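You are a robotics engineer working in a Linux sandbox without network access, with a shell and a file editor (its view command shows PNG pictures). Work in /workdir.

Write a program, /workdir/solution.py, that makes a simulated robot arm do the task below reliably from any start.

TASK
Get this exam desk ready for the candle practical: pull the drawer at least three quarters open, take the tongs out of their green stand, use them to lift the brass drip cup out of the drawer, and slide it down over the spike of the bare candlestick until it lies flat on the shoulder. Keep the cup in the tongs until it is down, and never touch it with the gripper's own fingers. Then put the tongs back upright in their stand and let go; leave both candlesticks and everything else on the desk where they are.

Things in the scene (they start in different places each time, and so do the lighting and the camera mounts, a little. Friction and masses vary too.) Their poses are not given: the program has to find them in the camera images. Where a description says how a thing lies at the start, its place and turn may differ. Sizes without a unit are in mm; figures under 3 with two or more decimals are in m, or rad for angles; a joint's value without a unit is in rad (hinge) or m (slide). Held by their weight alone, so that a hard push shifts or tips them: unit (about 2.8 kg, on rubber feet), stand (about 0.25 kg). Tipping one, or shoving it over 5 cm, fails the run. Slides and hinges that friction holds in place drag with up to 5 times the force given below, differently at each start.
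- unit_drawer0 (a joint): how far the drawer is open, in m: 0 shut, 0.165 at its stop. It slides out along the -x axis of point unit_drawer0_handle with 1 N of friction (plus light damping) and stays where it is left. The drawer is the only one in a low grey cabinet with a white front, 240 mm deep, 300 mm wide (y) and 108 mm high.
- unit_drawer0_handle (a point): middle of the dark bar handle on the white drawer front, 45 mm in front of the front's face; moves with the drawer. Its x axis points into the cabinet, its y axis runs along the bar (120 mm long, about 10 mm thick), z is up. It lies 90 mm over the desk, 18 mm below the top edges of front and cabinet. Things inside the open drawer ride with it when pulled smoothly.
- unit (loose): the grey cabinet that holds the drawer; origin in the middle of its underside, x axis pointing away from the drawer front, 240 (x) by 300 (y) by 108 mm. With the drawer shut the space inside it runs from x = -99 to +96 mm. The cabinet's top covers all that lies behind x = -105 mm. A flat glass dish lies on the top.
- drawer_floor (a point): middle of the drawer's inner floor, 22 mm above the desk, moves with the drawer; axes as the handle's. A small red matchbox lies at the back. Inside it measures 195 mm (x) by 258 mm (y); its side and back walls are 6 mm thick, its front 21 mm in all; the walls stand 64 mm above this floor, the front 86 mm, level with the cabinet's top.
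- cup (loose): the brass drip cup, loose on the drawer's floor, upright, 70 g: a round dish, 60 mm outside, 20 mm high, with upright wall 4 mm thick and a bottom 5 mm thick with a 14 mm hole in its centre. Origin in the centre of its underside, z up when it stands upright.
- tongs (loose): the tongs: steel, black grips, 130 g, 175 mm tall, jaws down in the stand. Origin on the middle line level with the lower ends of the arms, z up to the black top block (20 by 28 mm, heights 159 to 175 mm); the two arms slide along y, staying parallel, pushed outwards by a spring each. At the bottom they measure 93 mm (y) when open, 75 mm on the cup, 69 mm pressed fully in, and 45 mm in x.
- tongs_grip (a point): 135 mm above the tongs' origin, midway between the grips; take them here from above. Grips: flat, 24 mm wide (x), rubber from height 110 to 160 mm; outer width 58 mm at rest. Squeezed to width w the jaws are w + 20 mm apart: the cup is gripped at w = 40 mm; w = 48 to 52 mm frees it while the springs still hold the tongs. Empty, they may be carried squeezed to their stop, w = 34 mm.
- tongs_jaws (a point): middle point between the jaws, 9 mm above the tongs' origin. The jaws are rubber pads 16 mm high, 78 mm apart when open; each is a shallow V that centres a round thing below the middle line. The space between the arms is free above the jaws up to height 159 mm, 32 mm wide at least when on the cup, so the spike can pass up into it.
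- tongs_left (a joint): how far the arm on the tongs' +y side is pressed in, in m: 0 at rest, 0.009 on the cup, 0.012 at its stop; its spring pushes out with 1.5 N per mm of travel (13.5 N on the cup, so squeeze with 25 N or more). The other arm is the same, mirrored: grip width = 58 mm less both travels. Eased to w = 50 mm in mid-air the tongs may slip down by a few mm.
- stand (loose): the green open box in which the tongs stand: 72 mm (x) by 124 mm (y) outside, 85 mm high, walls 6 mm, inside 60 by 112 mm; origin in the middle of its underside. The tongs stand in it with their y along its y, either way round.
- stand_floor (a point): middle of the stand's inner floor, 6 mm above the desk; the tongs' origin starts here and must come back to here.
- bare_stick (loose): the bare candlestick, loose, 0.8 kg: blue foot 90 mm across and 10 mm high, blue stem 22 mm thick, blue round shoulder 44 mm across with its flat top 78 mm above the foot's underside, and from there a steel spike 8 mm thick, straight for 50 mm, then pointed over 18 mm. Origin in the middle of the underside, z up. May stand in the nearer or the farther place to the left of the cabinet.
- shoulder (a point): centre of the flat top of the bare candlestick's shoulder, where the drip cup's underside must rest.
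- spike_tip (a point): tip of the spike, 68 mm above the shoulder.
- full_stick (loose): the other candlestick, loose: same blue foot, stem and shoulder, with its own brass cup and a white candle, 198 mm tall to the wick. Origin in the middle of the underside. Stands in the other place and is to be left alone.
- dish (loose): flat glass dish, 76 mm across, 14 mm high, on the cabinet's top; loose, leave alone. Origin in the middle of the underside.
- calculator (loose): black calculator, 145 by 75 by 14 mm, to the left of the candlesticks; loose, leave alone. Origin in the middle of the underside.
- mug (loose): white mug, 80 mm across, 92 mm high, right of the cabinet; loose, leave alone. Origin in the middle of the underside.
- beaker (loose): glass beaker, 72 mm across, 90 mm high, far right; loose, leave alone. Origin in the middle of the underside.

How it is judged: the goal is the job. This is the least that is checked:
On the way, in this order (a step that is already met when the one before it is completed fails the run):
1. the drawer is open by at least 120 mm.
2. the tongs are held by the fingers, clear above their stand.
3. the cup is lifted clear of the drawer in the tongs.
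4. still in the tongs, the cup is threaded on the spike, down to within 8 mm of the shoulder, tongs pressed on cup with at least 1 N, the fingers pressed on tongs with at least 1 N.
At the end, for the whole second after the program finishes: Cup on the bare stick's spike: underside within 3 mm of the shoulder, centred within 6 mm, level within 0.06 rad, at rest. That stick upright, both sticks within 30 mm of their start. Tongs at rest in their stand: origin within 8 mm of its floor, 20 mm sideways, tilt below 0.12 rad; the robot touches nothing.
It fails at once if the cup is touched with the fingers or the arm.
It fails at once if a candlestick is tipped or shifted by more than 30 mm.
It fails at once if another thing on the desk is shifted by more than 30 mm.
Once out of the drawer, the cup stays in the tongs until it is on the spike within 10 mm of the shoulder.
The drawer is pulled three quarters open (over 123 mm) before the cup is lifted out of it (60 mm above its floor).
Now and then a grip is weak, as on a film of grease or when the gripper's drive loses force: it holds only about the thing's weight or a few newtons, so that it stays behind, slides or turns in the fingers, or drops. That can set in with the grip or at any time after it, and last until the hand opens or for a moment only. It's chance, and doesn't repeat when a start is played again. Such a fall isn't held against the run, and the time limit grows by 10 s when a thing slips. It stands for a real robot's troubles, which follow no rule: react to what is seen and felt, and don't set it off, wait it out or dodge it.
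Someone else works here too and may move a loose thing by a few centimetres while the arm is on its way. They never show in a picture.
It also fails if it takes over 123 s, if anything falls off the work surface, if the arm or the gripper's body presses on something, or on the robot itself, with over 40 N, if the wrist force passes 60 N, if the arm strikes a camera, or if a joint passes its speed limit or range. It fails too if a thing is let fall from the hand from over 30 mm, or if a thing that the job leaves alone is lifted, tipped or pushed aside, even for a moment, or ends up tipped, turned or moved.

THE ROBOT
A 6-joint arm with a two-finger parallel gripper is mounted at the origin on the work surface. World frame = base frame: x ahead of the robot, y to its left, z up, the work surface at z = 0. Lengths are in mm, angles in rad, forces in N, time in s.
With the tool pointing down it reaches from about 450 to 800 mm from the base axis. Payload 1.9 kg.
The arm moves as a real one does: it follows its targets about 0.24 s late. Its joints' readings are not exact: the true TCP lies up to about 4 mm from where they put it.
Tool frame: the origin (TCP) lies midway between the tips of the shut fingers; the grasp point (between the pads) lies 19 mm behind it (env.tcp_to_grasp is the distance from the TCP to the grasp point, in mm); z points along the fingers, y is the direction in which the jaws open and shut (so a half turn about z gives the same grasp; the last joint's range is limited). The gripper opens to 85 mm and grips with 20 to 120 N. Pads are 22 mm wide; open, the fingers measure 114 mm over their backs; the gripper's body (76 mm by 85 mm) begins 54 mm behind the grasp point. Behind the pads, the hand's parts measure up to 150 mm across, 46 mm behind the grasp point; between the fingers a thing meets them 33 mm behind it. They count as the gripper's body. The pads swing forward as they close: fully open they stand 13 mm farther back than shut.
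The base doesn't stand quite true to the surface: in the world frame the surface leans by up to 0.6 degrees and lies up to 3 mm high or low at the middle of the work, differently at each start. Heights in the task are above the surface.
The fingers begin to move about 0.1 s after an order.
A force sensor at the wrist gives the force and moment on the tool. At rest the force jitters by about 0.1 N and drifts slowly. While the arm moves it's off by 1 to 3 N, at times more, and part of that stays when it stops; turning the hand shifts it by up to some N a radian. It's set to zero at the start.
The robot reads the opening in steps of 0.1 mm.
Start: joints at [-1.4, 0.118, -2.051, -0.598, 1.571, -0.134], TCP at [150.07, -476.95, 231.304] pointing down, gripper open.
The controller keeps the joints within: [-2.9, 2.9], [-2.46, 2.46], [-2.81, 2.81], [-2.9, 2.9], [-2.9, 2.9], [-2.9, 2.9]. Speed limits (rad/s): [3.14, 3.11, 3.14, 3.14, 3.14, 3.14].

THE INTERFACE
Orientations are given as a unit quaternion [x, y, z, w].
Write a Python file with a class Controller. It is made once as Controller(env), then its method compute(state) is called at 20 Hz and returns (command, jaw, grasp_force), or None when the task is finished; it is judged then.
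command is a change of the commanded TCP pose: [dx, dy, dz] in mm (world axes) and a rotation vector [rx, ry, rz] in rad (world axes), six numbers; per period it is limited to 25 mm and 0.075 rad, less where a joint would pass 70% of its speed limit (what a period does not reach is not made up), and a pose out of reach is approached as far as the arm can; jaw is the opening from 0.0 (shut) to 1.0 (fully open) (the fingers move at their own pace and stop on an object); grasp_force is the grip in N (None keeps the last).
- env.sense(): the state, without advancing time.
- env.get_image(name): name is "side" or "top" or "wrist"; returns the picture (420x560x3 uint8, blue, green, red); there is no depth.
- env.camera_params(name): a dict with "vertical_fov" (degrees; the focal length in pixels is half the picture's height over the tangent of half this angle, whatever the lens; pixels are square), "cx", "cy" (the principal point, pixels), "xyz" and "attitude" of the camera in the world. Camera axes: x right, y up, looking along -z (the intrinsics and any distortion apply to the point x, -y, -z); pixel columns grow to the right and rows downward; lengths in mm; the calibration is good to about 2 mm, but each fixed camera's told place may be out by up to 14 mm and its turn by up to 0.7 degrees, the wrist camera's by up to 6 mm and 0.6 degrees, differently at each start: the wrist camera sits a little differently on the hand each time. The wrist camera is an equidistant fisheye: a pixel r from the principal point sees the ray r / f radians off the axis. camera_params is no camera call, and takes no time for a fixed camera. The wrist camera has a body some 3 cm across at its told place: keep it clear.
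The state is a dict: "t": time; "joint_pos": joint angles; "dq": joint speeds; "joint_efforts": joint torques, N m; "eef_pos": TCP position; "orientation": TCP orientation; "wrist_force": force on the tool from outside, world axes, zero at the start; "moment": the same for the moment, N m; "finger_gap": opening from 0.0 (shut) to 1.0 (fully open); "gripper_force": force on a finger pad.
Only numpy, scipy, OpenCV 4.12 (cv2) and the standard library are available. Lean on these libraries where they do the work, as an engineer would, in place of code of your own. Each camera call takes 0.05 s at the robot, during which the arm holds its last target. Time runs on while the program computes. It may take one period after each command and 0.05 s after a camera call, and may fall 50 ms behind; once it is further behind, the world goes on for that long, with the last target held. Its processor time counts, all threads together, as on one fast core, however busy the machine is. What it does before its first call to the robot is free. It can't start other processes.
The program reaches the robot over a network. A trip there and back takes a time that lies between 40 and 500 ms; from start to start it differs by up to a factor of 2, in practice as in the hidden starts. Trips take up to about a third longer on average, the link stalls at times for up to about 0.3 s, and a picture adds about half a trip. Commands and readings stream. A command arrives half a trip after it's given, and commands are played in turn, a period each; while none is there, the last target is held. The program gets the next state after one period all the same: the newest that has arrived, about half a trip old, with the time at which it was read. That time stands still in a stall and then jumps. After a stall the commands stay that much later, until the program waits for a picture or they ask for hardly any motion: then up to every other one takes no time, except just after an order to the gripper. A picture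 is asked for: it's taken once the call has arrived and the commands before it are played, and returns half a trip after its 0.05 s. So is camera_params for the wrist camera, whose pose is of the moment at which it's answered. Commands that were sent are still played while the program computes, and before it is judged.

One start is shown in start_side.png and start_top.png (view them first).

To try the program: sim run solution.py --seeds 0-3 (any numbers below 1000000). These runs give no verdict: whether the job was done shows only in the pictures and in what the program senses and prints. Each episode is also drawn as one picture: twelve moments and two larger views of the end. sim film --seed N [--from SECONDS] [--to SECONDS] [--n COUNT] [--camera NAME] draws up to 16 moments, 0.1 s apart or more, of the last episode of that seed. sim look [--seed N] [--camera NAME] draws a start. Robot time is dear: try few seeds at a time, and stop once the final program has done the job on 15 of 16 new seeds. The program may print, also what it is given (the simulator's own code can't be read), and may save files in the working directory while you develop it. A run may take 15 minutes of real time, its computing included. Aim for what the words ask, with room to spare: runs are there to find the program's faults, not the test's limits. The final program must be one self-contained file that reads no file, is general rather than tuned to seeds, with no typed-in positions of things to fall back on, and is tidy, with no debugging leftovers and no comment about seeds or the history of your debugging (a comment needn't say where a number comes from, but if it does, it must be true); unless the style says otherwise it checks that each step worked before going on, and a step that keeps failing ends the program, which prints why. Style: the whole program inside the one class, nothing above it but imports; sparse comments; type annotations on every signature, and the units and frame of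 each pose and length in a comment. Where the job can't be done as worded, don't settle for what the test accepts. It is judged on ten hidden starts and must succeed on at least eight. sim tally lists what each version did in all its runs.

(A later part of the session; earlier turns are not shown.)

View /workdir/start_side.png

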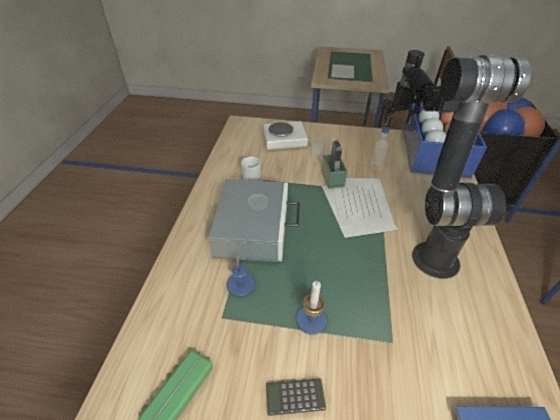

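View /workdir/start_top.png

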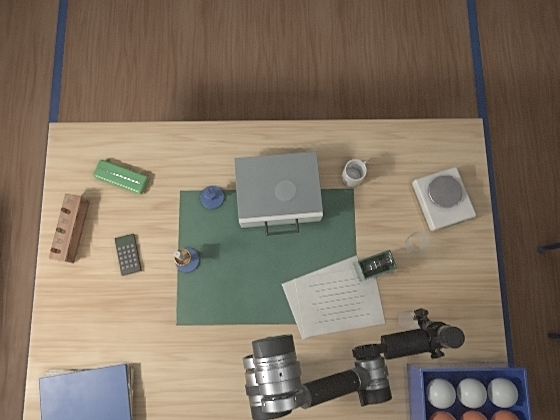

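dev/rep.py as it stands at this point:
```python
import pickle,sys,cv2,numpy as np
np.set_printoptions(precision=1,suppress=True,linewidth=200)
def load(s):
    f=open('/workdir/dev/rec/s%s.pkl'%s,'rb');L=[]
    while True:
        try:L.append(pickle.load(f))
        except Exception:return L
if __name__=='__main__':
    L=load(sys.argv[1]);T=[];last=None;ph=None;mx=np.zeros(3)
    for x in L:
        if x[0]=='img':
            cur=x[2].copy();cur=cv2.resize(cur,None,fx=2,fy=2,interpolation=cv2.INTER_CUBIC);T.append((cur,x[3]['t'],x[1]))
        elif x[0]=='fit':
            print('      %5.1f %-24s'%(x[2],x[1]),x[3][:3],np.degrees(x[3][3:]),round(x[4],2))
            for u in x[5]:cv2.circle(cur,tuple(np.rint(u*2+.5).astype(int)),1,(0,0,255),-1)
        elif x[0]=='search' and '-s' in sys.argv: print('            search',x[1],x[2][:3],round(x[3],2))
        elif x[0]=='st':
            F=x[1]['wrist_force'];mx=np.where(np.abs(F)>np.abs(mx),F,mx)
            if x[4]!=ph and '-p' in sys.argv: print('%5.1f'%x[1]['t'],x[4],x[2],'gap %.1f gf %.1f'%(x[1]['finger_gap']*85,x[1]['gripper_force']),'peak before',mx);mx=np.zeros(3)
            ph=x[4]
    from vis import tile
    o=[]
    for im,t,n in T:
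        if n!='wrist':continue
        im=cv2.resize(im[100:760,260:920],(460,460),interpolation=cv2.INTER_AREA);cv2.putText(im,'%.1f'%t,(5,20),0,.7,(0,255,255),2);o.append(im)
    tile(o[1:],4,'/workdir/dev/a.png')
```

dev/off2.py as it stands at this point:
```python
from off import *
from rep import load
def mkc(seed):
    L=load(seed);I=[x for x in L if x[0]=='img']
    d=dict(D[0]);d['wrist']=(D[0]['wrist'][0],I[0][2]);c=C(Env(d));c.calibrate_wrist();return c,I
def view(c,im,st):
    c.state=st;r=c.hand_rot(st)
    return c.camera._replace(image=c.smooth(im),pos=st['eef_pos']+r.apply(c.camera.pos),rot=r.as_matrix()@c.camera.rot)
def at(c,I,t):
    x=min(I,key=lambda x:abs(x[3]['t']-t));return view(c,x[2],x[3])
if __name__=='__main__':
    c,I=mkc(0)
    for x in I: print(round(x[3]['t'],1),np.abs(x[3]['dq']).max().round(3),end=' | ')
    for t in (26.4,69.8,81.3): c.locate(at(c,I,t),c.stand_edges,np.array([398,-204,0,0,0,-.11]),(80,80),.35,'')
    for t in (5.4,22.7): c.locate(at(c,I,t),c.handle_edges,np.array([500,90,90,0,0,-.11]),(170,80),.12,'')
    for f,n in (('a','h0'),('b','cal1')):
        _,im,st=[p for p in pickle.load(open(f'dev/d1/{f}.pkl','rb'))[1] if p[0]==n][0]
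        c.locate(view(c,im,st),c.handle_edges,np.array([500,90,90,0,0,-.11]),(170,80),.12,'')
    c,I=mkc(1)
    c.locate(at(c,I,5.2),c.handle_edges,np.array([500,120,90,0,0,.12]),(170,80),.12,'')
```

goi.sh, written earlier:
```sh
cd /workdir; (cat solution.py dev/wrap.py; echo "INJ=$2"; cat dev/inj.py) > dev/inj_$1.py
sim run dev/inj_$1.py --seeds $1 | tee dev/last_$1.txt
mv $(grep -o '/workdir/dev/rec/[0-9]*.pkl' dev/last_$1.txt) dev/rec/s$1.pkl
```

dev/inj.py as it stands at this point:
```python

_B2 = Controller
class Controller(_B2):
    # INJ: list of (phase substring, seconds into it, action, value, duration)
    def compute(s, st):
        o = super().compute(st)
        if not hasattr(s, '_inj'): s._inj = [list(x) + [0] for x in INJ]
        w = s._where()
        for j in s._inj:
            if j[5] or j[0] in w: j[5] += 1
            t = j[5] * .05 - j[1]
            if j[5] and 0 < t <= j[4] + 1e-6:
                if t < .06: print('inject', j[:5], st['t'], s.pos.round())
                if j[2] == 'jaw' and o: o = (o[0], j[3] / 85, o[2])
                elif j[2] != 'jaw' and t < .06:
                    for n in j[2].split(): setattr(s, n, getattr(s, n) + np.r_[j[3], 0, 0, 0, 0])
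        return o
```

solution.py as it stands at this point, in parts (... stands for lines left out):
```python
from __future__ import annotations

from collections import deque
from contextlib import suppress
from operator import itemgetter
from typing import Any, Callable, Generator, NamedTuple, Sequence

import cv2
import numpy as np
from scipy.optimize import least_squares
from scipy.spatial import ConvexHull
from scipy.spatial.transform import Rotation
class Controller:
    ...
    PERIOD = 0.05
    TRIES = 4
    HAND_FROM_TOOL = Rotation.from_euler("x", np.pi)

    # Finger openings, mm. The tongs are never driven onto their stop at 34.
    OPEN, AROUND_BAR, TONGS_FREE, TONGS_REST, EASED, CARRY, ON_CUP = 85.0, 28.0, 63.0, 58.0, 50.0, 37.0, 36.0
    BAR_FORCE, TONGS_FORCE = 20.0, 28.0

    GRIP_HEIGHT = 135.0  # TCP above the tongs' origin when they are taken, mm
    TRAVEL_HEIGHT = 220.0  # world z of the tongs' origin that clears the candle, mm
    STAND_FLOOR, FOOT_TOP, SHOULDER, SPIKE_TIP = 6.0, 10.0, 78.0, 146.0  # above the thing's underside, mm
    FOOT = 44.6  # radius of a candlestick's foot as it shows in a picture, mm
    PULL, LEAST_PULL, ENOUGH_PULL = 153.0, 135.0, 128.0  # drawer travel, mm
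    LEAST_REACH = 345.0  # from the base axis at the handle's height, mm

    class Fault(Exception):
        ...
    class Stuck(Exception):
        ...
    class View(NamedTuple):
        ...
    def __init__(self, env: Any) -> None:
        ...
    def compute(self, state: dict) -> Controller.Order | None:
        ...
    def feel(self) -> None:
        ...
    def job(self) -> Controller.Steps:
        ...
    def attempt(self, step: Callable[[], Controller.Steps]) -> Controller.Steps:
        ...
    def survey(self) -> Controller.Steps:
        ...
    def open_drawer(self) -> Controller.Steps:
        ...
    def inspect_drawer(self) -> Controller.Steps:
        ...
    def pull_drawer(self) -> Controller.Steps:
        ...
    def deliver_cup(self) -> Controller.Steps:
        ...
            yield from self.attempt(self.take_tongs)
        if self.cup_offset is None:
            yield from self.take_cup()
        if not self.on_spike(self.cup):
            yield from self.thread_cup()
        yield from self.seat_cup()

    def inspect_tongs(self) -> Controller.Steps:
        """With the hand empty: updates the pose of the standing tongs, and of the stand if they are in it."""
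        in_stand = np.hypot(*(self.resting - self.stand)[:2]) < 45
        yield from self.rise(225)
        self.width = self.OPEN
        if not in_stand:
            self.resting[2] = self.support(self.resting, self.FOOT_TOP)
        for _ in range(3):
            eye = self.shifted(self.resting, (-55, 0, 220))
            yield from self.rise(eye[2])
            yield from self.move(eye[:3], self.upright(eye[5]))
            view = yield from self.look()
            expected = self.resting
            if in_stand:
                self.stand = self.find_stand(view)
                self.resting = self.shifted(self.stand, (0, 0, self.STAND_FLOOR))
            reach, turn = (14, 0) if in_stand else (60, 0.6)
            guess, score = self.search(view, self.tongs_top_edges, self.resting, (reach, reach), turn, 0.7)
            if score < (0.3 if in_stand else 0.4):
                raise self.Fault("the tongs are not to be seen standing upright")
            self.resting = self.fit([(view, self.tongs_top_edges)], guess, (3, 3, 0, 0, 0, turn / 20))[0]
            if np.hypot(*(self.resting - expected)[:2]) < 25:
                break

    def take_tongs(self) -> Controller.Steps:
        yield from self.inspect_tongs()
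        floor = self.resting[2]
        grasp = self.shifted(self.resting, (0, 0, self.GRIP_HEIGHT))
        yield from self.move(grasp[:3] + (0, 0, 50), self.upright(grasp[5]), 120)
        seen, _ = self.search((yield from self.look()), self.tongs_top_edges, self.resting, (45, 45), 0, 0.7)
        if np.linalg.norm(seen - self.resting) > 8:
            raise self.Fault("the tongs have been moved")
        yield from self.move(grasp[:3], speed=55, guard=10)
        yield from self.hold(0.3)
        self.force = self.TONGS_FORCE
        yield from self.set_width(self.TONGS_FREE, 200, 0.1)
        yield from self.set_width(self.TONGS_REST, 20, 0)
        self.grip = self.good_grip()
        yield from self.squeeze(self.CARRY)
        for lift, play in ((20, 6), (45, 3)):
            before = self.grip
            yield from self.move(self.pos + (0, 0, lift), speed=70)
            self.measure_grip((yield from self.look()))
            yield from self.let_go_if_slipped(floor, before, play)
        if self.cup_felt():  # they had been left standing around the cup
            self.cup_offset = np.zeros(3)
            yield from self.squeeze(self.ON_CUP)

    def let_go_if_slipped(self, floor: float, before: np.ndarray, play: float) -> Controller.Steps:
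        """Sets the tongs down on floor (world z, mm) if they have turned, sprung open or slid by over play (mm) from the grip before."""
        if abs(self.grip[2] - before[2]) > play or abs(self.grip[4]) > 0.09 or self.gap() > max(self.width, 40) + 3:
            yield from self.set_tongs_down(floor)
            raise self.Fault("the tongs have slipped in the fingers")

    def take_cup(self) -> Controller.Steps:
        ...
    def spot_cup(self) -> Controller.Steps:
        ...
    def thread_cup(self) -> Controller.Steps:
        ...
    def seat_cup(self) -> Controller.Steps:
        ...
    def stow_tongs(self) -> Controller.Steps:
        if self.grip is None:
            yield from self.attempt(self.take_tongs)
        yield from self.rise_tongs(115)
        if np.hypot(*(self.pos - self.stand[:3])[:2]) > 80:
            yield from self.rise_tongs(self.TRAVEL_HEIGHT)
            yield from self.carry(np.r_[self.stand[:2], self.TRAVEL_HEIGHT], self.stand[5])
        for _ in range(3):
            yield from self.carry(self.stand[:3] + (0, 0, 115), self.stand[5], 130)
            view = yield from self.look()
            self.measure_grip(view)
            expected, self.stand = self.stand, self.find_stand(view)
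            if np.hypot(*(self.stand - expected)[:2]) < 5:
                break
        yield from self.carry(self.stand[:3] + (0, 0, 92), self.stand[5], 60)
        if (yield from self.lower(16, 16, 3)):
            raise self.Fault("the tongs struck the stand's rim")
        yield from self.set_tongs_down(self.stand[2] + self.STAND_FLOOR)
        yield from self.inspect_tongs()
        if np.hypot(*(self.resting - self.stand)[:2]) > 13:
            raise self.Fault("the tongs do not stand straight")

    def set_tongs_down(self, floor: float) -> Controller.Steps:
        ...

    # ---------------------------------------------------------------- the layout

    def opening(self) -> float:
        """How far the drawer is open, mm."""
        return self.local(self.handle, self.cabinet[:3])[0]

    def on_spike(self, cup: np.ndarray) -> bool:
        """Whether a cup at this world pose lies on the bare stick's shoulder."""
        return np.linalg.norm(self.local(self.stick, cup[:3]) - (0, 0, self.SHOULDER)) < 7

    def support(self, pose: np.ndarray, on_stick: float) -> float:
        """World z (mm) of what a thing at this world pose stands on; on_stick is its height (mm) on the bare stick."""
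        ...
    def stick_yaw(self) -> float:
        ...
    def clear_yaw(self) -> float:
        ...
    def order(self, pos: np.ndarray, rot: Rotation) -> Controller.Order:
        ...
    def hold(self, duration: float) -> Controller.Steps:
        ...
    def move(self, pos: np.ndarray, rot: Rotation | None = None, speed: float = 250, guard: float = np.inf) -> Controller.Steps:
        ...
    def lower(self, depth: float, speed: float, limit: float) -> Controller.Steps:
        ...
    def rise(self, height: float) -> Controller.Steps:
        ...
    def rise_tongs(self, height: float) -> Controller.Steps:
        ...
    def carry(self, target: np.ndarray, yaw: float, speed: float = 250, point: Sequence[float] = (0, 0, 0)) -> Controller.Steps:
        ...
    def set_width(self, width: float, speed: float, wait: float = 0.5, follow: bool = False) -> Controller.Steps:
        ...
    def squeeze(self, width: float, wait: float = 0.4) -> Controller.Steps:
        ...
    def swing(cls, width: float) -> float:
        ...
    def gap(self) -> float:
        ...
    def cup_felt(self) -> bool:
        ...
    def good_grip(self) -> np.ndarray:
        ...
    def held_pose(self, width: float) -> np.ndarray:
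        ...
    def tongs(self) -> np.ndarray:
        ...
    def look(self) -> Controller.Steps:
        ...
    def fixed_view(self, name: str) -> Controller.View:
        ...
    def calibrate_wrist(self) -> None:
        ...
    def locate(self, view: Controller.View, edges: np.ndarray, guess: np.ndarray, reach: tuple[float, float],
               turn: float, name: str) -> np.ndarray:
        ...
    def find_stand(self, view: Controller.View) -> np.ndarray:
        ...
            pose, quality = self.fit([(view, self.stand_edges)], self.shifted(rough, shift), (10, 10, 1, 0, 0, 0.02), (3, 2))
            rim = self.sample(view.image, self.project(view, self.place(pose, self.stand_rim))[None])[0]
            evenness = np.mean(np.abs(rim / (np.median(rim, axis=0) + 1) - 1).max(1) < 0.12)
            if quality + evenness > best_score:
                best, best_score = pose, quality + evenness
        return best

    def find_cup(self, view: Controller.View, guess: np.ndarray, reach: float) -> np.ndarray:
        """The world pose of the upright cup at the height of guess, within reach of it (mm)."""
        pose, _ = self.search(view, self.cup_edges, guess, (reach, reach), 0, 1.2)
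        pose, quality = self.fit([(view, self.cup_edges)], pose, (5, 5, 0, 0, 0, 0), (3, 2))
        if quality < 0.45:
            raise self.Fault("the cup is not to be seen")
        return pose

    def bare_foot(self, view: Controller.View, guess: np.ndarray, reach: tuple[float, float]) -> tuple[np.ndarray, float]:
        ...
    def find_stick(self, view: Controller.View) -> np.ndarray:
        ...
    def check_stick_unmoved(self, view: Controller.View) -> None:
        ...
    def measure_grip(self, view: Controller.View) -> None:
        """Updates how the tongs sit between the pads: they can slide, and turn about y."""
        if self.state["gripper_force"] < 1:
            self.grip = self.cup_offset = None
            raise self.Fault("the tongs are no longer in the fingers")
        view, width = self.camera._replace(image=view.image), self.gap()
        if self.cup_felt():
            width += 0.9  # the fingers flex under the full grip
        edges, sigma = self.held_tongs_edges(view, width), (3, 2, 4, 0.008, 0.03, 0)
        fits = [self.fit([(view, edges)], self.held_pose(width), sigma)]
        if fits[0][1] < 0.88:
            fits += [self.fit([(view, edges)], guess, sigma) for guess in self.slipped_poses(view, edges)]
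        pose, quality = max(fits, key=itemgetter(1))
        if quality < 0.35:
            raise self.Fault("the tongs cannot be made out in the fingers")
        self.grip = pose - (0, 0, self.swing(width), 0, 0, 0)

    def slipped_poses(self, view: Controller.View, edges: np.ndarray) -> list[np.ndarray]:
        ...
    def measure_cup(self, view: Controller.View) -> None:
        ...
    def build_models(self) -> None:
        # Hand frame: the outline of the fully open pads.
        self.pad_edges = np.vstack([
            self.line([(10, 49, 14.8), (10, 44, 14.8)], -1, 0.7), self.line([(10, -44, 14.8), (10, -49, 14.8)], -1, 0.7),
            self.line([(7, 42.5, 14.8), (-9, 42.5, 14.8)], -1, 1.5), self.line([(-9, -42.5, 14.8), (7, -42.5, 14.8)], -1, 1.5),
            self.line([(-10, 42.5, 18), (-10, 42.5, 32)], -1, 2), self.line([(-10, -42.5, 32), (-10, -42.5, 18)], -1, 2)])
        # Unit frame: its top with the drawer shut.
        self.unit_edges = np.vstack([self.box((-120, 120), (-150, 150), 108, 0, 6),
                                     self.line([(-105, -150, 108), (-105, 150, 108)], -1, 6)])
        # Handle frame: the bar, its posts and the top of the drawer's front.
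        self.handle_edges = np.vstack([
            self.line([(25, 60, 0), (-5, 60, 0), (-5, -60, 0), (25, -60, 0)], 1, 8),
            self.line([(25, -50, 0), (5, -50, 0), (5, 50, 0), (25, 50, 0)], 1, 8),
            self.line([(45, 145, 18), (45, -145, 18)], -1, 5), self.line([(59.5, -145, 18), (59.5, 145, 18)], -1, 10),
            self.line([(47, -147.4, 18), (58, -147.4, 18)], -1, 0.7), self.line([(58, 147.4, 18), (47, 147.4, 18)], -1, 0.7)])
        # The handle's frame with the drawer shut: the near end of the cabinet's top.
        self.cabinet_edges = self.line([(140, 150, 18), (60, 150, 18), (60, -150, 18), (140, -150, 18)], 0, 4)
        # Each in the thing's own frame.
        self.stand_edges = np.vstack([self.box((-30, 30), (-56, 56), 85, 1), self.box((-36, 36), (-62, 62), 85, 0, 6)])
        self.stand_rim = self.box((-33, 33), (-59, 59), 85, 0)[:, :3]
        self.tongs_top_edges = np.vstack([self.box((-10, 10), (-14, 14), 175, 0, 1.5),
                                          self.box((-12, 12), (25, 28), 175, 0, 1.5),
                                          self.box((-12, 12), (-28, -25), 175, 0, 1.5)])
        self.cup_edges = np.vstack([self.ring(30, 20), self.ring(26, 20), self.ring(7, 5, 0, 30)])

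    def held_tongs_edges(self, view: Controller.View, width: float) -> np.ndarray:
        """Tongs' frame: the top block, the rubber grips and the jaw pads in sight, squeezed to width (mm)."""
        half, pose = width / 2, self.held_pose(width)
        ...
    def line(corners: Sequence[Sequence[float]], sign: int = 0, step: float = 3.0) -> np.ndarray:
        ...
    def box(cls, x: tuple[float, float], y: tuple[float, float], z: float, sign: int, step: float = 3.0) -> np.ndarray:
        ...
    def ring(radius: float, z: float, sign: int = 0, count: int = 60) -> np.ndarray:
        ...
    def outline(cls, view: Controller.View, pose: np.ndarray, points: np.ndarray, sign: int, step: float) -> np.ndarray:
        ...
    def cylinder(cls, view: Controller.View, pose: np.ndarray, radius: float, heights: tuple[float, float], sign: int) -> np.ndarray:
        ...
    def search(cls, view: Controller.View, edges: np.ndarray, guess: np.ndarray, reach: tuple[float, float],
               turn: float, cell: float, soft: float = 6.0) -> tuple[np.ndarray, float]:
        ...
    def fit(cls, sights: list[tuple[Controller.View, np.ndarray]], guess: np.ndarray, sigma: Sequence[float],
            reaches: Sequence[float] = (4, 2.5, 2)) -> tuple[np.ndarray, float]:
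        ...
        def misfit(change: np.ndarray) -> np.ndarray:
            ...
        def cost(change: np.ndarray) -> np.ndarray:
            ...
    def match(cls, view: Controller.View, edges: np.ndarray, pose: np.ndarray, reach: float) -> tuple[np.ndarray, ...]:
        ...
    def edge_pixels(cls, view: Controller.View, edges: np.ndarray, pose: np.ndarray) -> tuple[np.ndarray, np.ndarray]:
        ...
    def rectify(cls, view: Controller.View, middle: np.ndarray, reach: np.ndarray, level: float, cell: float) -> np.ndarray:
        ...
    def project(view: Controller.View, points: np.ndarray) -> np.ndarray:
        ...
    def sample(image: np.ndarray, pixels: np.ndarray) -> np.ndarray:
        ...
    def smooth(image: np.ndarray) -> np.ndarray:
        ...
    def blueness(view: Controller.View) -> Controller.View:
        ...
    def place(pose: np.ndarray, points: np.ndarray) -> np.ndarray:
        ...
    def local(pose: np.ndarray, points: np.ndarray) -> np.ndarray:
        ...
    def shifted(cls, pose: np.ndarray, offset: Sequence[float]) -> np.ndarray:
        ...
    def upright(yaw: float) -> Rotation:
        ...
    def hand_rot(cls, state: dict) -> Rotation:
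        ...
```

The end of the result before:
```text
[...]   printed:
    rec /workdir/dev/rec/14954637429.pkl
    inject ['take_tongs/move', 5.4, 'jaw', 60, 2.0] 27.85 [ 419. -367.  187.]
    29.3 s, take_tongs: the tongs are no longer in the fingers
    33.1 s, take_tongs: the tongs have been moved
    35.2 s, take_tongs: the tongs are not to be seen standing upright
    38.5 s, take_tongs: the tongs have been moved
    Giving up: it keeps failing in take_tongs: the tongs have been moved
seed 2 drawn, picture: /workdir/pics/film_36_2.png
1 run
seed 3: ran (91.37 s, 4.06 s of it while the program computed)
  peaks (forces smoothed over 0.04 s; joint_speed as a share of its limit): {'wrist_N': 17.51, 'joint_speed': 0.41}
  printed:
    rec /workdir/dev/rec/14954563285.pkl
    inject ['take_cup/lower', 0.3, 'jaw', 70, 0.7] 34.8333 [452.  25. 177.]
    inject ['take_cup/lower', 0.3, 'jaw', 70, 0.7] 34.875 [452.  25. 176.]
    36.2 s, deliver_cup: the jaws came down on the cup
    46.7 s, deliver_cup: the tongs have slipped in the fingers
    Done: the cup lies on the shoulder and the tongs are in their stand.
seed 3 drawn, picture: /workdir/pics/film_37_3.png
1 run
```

```bash
cd /workdir; python3 dev/rep.py 2 -s | grep -v find_stand | tail -32
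```

View /workdir/dev/a.png

```text
            search locate [356.2 -54.3  87.9] 0.97
       18.2 locate:the handle        [356.4 -54.9  87.4] [ 0.   0.  -4.8] 0.91
            search locate [510.5 -67.7  87.9] 0.85
            search locate [510.5 -68.7  87.9] 0.9
       18.2 locate:the cabinet       [511.7 -68.7  86.4] [ 0.   0.  -4.9] 0.83
            search locate [ 418. -366.    0.] 0.81
            search locate [ 419. -366.    0.] 0.88
       21.1 locate:the stand         [ 418.3 -366.5   -4.4] [ 0.   0.  -4.8] 0.96
            search inspect_tongs [ 418.3 -366.5    1.5] 0.56
       21.1 inspect_tongs            [ 418.6 -366.8    1.5] [ 0.   0.  -4.8] 0.64
            search take_tongs [ 420.  -364.7    1.5] 0.51
       27.3 measure_grip             [  -0.4   -0.3 -137.6] [-0.1 -0.1  0. ] 0.73
       27.3 measure_grip             [  -8.1    1.4 -166.4] [0.6 2.9 0. ] 0.45
       27.3 measure_grip             [ -20.2   -0.  -153.6] [-0.   7.9  0. ] 0.37
       27.3 measure_grip             [  -0.4   -0.3 -137.6] [-0.1 -0.1  0. ] 0.72
       27.3 measure_grip             [  -0.6   -0.3 -137.5] [-0.1  0.   0. ] 0.73
            search locate [ 418.3 -364.5   -4.5] 0.85
            search locate [ 418.3 -364.5   -4.5] 0.91
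       31.3 locate:the stand         [ 418.3 -365.1   -3.8] [ 0.   0.  -4.8] 0.92
            search inspect_tongs [ 422.5 -358.1    2.3] 0.3
       31.3 inspect_tongs            [ 422.9 -358.6    2.3] [ 0.   0.  -4.8] 0.49
            search take_tongs [ 442.5 -349.5    2.3] 0.29
            search locate [ 418.3 -365.1   -3.7] 0.81
            search locate [ 418.3 -364.1   -3.7] 0.85
       35.2 locate:the stand         [ 418.  -364.9   -4.5] [ 0.   0.  -4.9] 0.89
            search inspect_tongs [ 424.3 -350.9    1.5] 0.28
            search locate [ 418.  -364.9   -4.5] 0.84
            search locate [ 419.  -364.9   -4.5] 0.87
       36.8 locate:the stand         [ 418.8 -365.2   -4.2] [ 0.   0.  -4.9] 0.88
            search inspect_tongs [ 422.3 -357.5    1.8] 0.31
       36.8 inspect_tongs            [ 422.7 -357.3    1.8] [ 0.   0.  -4.9] 0.35
            search take_tongs [ 457.7 -349.6    1.8] 0.29
```

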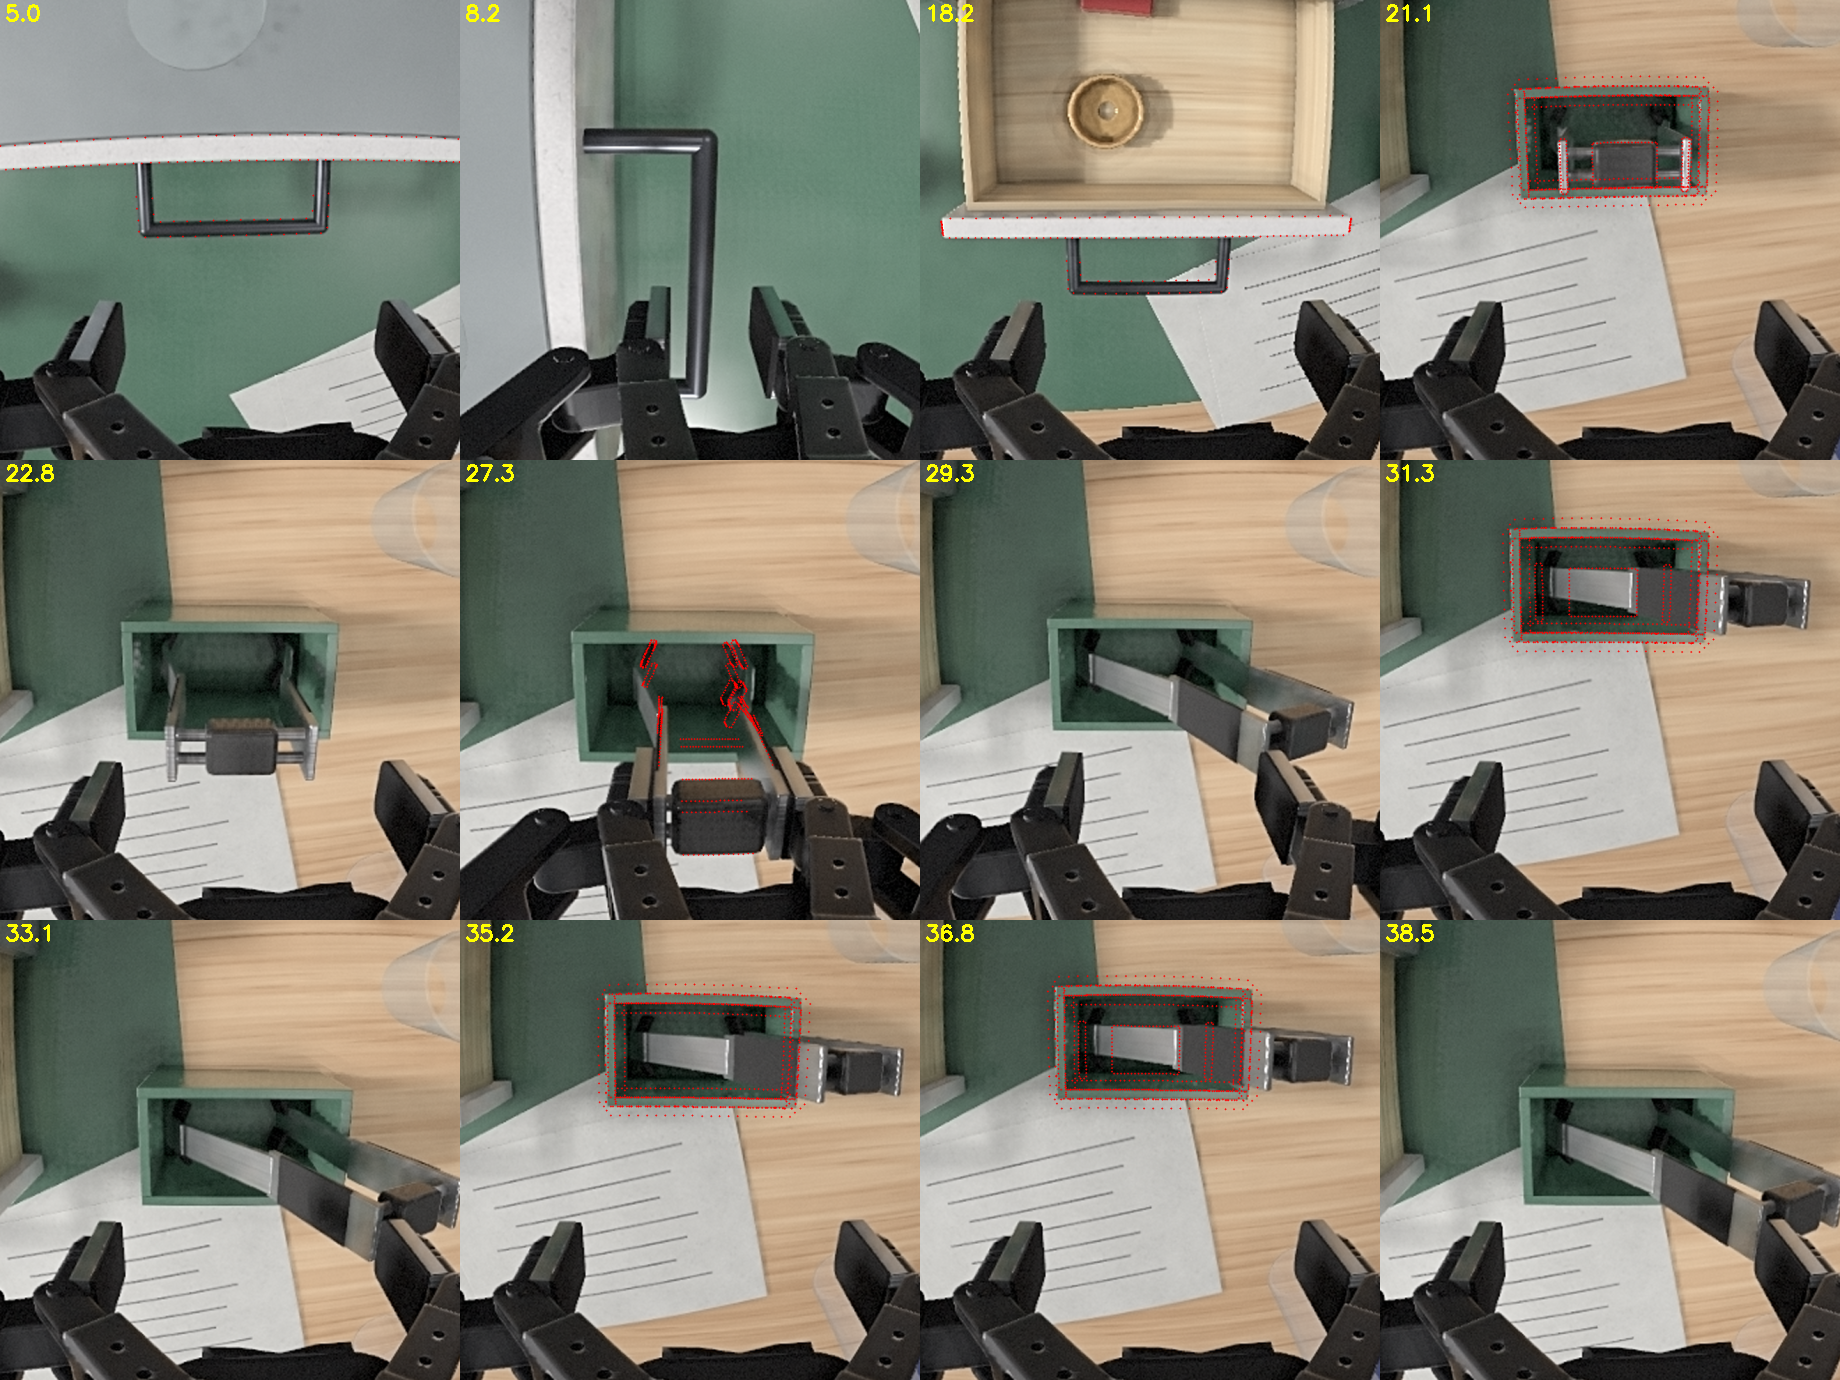

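```bash
cd /workdir; python3 - <<'E'
s=open('solution.py').read()
def rep(a,b):
    global s
    assert a in s,a
    s=s.replace(a,b)
a=s.index("    def inspect_tongs");b=s.index("    def let_go_if_slipped")
s=s[:a]+'''    def inspect_tongs(self) -> Controller.Steps:
        """With the hand empty: updates the pose of the standing tongs, and of the stand if they are in it."""
        in_stand = self.in_stand(self.resting)
        level = self.stand[2] + self.STAND_FLOOR if in_stand else self.support(self.resting, self.FOOT_TOP)
        expected = np.r_[self.resting[:2], level, 0, 0, self.resting[5]]
        yield from self.rise(level + 220)
        self.width = self.OPEN
        for _ in range(3):
            yield from self.move(self.shifted(expected, (-55, 0, 220))[:3], self.upright(expected[5]))
            view = yield from self.look()
            if in_stand:
                self.stand = self.find_stand(view)
                tongs, score = self.find_tongs_in_stand(view)
            else:
                tongs, score = self.find_tongs(view, expected, 60, 0.6)
            if np.hypot(*((self.stand if in_stand else tongs) - expected)[:2]) < 25:
                break
            expected = np.r_[tongs[:2], level, 0, 0, tongs[5]]
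        if score < 0.36:
            raise self.Fault("the tongs are not to be seen standing; they may have fallen over")
        self.resting = tongs

    def take_tongs(self) -> Controller.Steps:
        yield from self.inspect_tongs()
        tongs = self.resting
        base = self.shifted(self.stand, (0, 0, self.STAND_FLOOR)) if tongs[3:5].any() else tongs
        yield from self.move(self.shifted(tongs, (0, 0, self.GRIP_HEIGHT + 50))[:3], Rotation.from_euler("xyz", tongs[3:]), 120)
        seen, _ = self.find_tongs((yield from self.look()), tongs, 45, 0)
        if np.linalg.norm(seen - tongs) > 8:
            raise self.Fault("the tongs have been moved")
        yield from self.move(self.shifted(tongs, (0, 0, self.GRIP_HEIGHT))[:3], speed=55, guard=10)
        yield from self.hold(0.3)
        self.force = self.TONGS_FORCE
        yield from self.set_width(self.TONGS_FREE, 200, 0.1)
        yield from self.set_width(self.TONGS_REST, 20, 0)
        self.grip = self.good_grip()
        yield from self.squeeze(self.CARRY)
        for lift, play in ((22, 7), (62, 3)):
            before = self.grip
            yield from self.carry(base[:3] + (0, 0, lift), base[5], 70)
            self.measure_grip((yield from self.look()))
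            yield from self.let_go_if_slipped(base[2], before, play)
        if self.cup_felt():  # they had been left standing around the cup
            self.cup_offset = np.zeros(3)
            yield from self.squeeze(self.ON_CUP)

'''+s[b:]
rep("""    def find_cup(self""","""    def find_tongs(self, view: Controller.View, guess: np.ndarray, reach: float, turn: float) -> tuple[np.ndarray, float]:
        \"\"\"World pose and score of tongs that lean like guess, by their top within reach (mm) and turn of it.\"\"\"
        top = self.shifted(guess, (0, 0, self.TONGS_HEIGHT))
        top, score = self.search(view, self.tongs_top_edges, top, (reach, reach), turn, 0.7)
        top, _ = self.fit([(view, self.tongs_top_edges)], top, (3, 3, 0, 0, 0, turn / 20))
        return self.shifted(top, (0, 0, -self.TONGS_HEIGHT)), score

    def find_tongs_in_stand(self, view: Controller.View) -> tuple[np.ndarray, float]:
        \"\"\"World pose and score of the tongs: upright, or else leaning on a wall of the stand.\"\"\"
        seat = self.shifted(self.stand, (0, 0, self.STAND_FLOOR))
        found = [self.find_tongs(view, seat, 12, 0)]
        if found[0][1] < 0.43:
            for roll, pitch in product(np.arange(-4, 5) * 0.12, np.arange(-3, 4) * 0.12):
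                raised = 46 * abs(np.sin(roll)) + 20 * abs(np.sin(pitch))  # they stand on a corner, mm
                found.append(self.find_tongs(view, seat + (0, 0, raised, roll, pitch, 0), 11, 0))
        return max(found, key=itemgetter(1))

    def find_cup(self""")
rep("from operator","from itertools import product\nfrom operator")
rep("""    def on_spike(self""","""    def in_stand(self, tongs: np.ndarray) -> bool:
        \"\"\"Whether tongs at this world pose are in or right above the stand.\"\"\"
        return np.hypot(*(tongs - self.stand)[:2]) < 45

    def on_spike(self""")
rep("""        self.tongs_top_edges = np.vstack([self.box((-10, 10), (-14, 14), 175, 0, 1.5),
                                          self.box((-12, 12), (25, 28), 175, 0, 1.5),
                                          self.box((-12, 12), (-28, -25), 175, 0, 1.5)])
        self.cup_edges = np.vstack([self.ring(30, 20), self.ring(26, 20), self.ring(7, 5, 0, 30)])
""","""        self.cup_edges = np.vstack([self.ring(30, 20), self.ring(26, 20), self.ring(7, 5, 0, 30)])
        # The tongs' axes with the origin at their top: the block and the two arms' ends.
        self.tongs_top_edges = np.vstack([self.box((-10, 10), (-14, 14), 0, 0, 1.5), self.box((-12, 12), (25, 28), 0, 0, 1.5),
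                                          self.box((-12, 12), (-28, -25), 0, 0, 1.5)])
""")
rep("    GRIP_HEIGHT = 135.0  # TCP above the tongs' origin when they are taken, mm\n","    TONGS_HEIGHT, GRIP_HEIGHT = 175.0, 135.0  # their top, and the TCP when they are taken, above their origin, mm\n")
rep("if np.hypot(*(self.resting - self.stand)[:2]) > 13:","if np.hypot(*(self.resting - self.stand)[:2]) > 15 or self.resting[3:5].any():")
rep("""            fits += [self.fit([(view, edges)], guess, sigma) for guess in self.slipped_poses(view, edges)]
""","""            unslipped = self.good_grip() + (0, 0, self.swing(width), 0, 0, 0)
            fits += [self.fit([(view, edges)], guess, sigma) for guess in (unslipped, *self.slipped_poses(view, edges))]
""")
open('solution.py','w').write(s)
E
cat > dev/off5.py <<'E'
from off2 import *
C.fit=classmethod(of);C.search=classmethod(os_)
c,I=mkc(2);c.stand=np.array([418.3,-365,-4,0,0,-.084])
for t in (21.1,31.3,35.2,36.8,33.1):
    v=at(c,I,t);t0=time.time();p,q=c.find_tongs_in_stand(v);print(p[:3],np.degrees(p[3:]),q,time.time()-t0,c.shifted(p,(0,0,175))[:3]);T.append(draw(v,c.tongs_top_edges,c.shifted(p,(0,0,175)),3,(200,120)))
tile(T,3)
E
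python3 dev/off5.py
```

View /workdir/dev/a.png

```text
[ 418.8 -366.8    2. ] [ 0.   0.  -4.8] 0.5631611943244934 0.014995574951171875 [ 418.8 -366.8  177. ]
[ 418.9 -366.9   18.2] [20.6  0.  -4.8] 0.47018539905548096 0.9082074165344238 [ 413.7 -428.3  182. ]
[ 418.7 -367.    18.2] [20.6  0.  -4.8] 0.47574731707572937 0.8688957691192627 [ 413.5 -428.4  182. ]
[ 419.1 -367.1   18.2] [20.6  0.  -4.8] 0.4452652931213379 0.8764407634735107 [ 413.9 -428.5  182. ]
[ 421.5 -371.9    9.9] [-6.9  6.9 -4.8] 0.3075246810913086 0.8948202133178711 [ 444.  -352.8  182.4]
```

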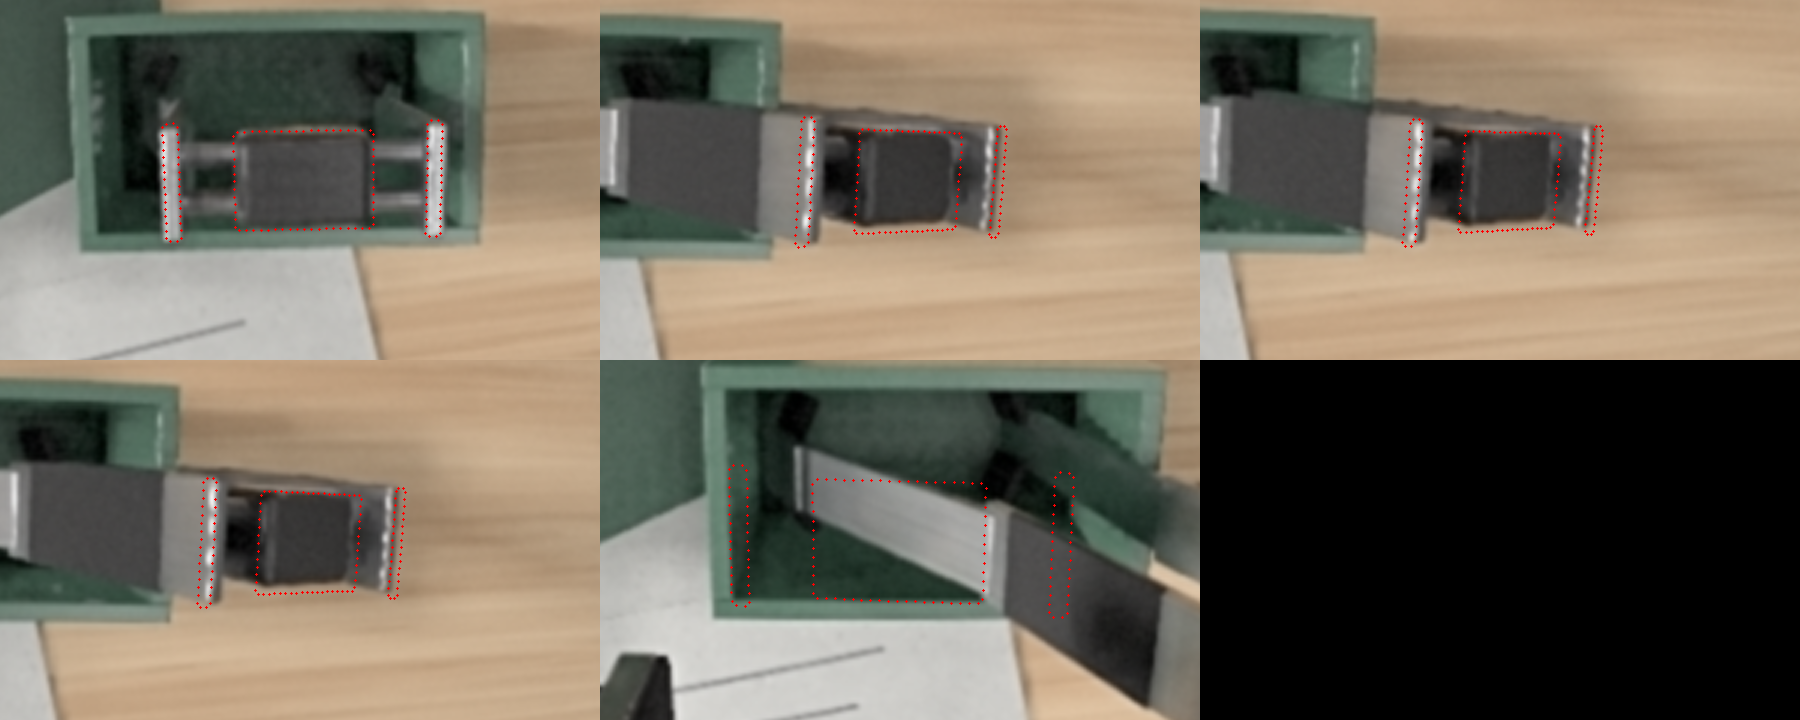

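```bash
cd /workdir; sed -i "s/for j in s._inj:/for j in s._inj:/" dev/inj.py
bash dev/goi.sh 2 "[('take_tongs/carry',1.75,'jaw',60,2.0)]" > dev/o1 &
bash dev/goi.sh 5 "[('take_tongs/carry',0,'jaw',57.5,1.6),('thread_cup/lower',2.5,'jaw',50,.5)]" > dev/o2 &
bash dev/goi.sh 6 "[('stow_tongs/set_tongs_down',.1,'jaw',62,1.)]" > dev/o3 & wait; cat dev/o[1-3]
```

```text
seed 2: ran (45.97 s, 4.72 s of it while the program computed)
  peaks (forces smoothed over 0.04 s; joint_speed as a share of its limit): {'wrist_N': 15.45, 'joint_speed': 0.41}
  printed:
    rec /workdir/dev/rec/15109877527.pkl
    inject ['take_tongs/carry', 1.75, 'jaw', 60, 2.0] 28.45 [ 419. -367.  201.]
    29.2 s, take_tongs: the tongs are no longer in the fingers
    34.1 s, take_tongs: the tongs have been moved
    39.8 s, take_tongs: the tongs have been moved
    44.5 s, take_tongs: the tongs have been moved
    Giving up: it keeps failing in take_tongs: the tongs have been moved
seed 2 drawn, picture: /workdir/pics/film_41_2.png
1 run
seed 5: ran (112.61 s, 4.74 s of it while the program computed)
  peaks (forces smoothed over 0.04 s; joint_speed as a share of its limit): {'wrist_N': 19.82, 'joint_speed': 0.42}
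  printed:
    rec /workdir/dev/rec/15109887703.pkl
    inject ['take_tongs/carry', 0, 'jaw', 57.5, 1.6] 25.75 [ 391. -226.  141.]
    27.0 s, take_tongs: the tongs are no longer in the fingers
    41.9 s, take_tongs: the tongs have slipped in the fingers
    inject ['thread_cup/lower', 2.5, 'jaw', 50, 0.5] 73.875 [378. 419. 263.]
    76.4 s, deliver_cup: the cup is not in the jaws
    Done: the cup lies on the shoulder and the tongs are in their stand.
seed 5 drawn, picture: /workdir/pics/film_40_5.png
1 run
seed 6: ran (97.51 s, 8.45 s of it while the program computed)
  peaks (forces smoothed over 0.04 s; joint_speed as a share of its limit): {'wrist_N': 18.57, 'joint_speed': 0.65}
  printed:
    rec /workdir/dev/rec/15109893139.pkl
    inject ['stow_tongs/set_tongs_down', 0.1, 'jaw', 62, 1.0] 67.4417 [ 420. -413.  208.]
    75.6 s, stow_tongs: the tongs do not stand straight
    80.9 s, take_tongs: the tongs have been moved
    86.4 s, take_tongs: the tongs have been moved
    91.2 s, take_tongs: the tongs have been moved
    96.1 s, take_tongs: the tongs have been moved
    Giving up: it keeps failing in take_tongs: the tongs have been moved
seed 6 drawn, picture: /workdir/pics/film_39_6.png
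1 run
```

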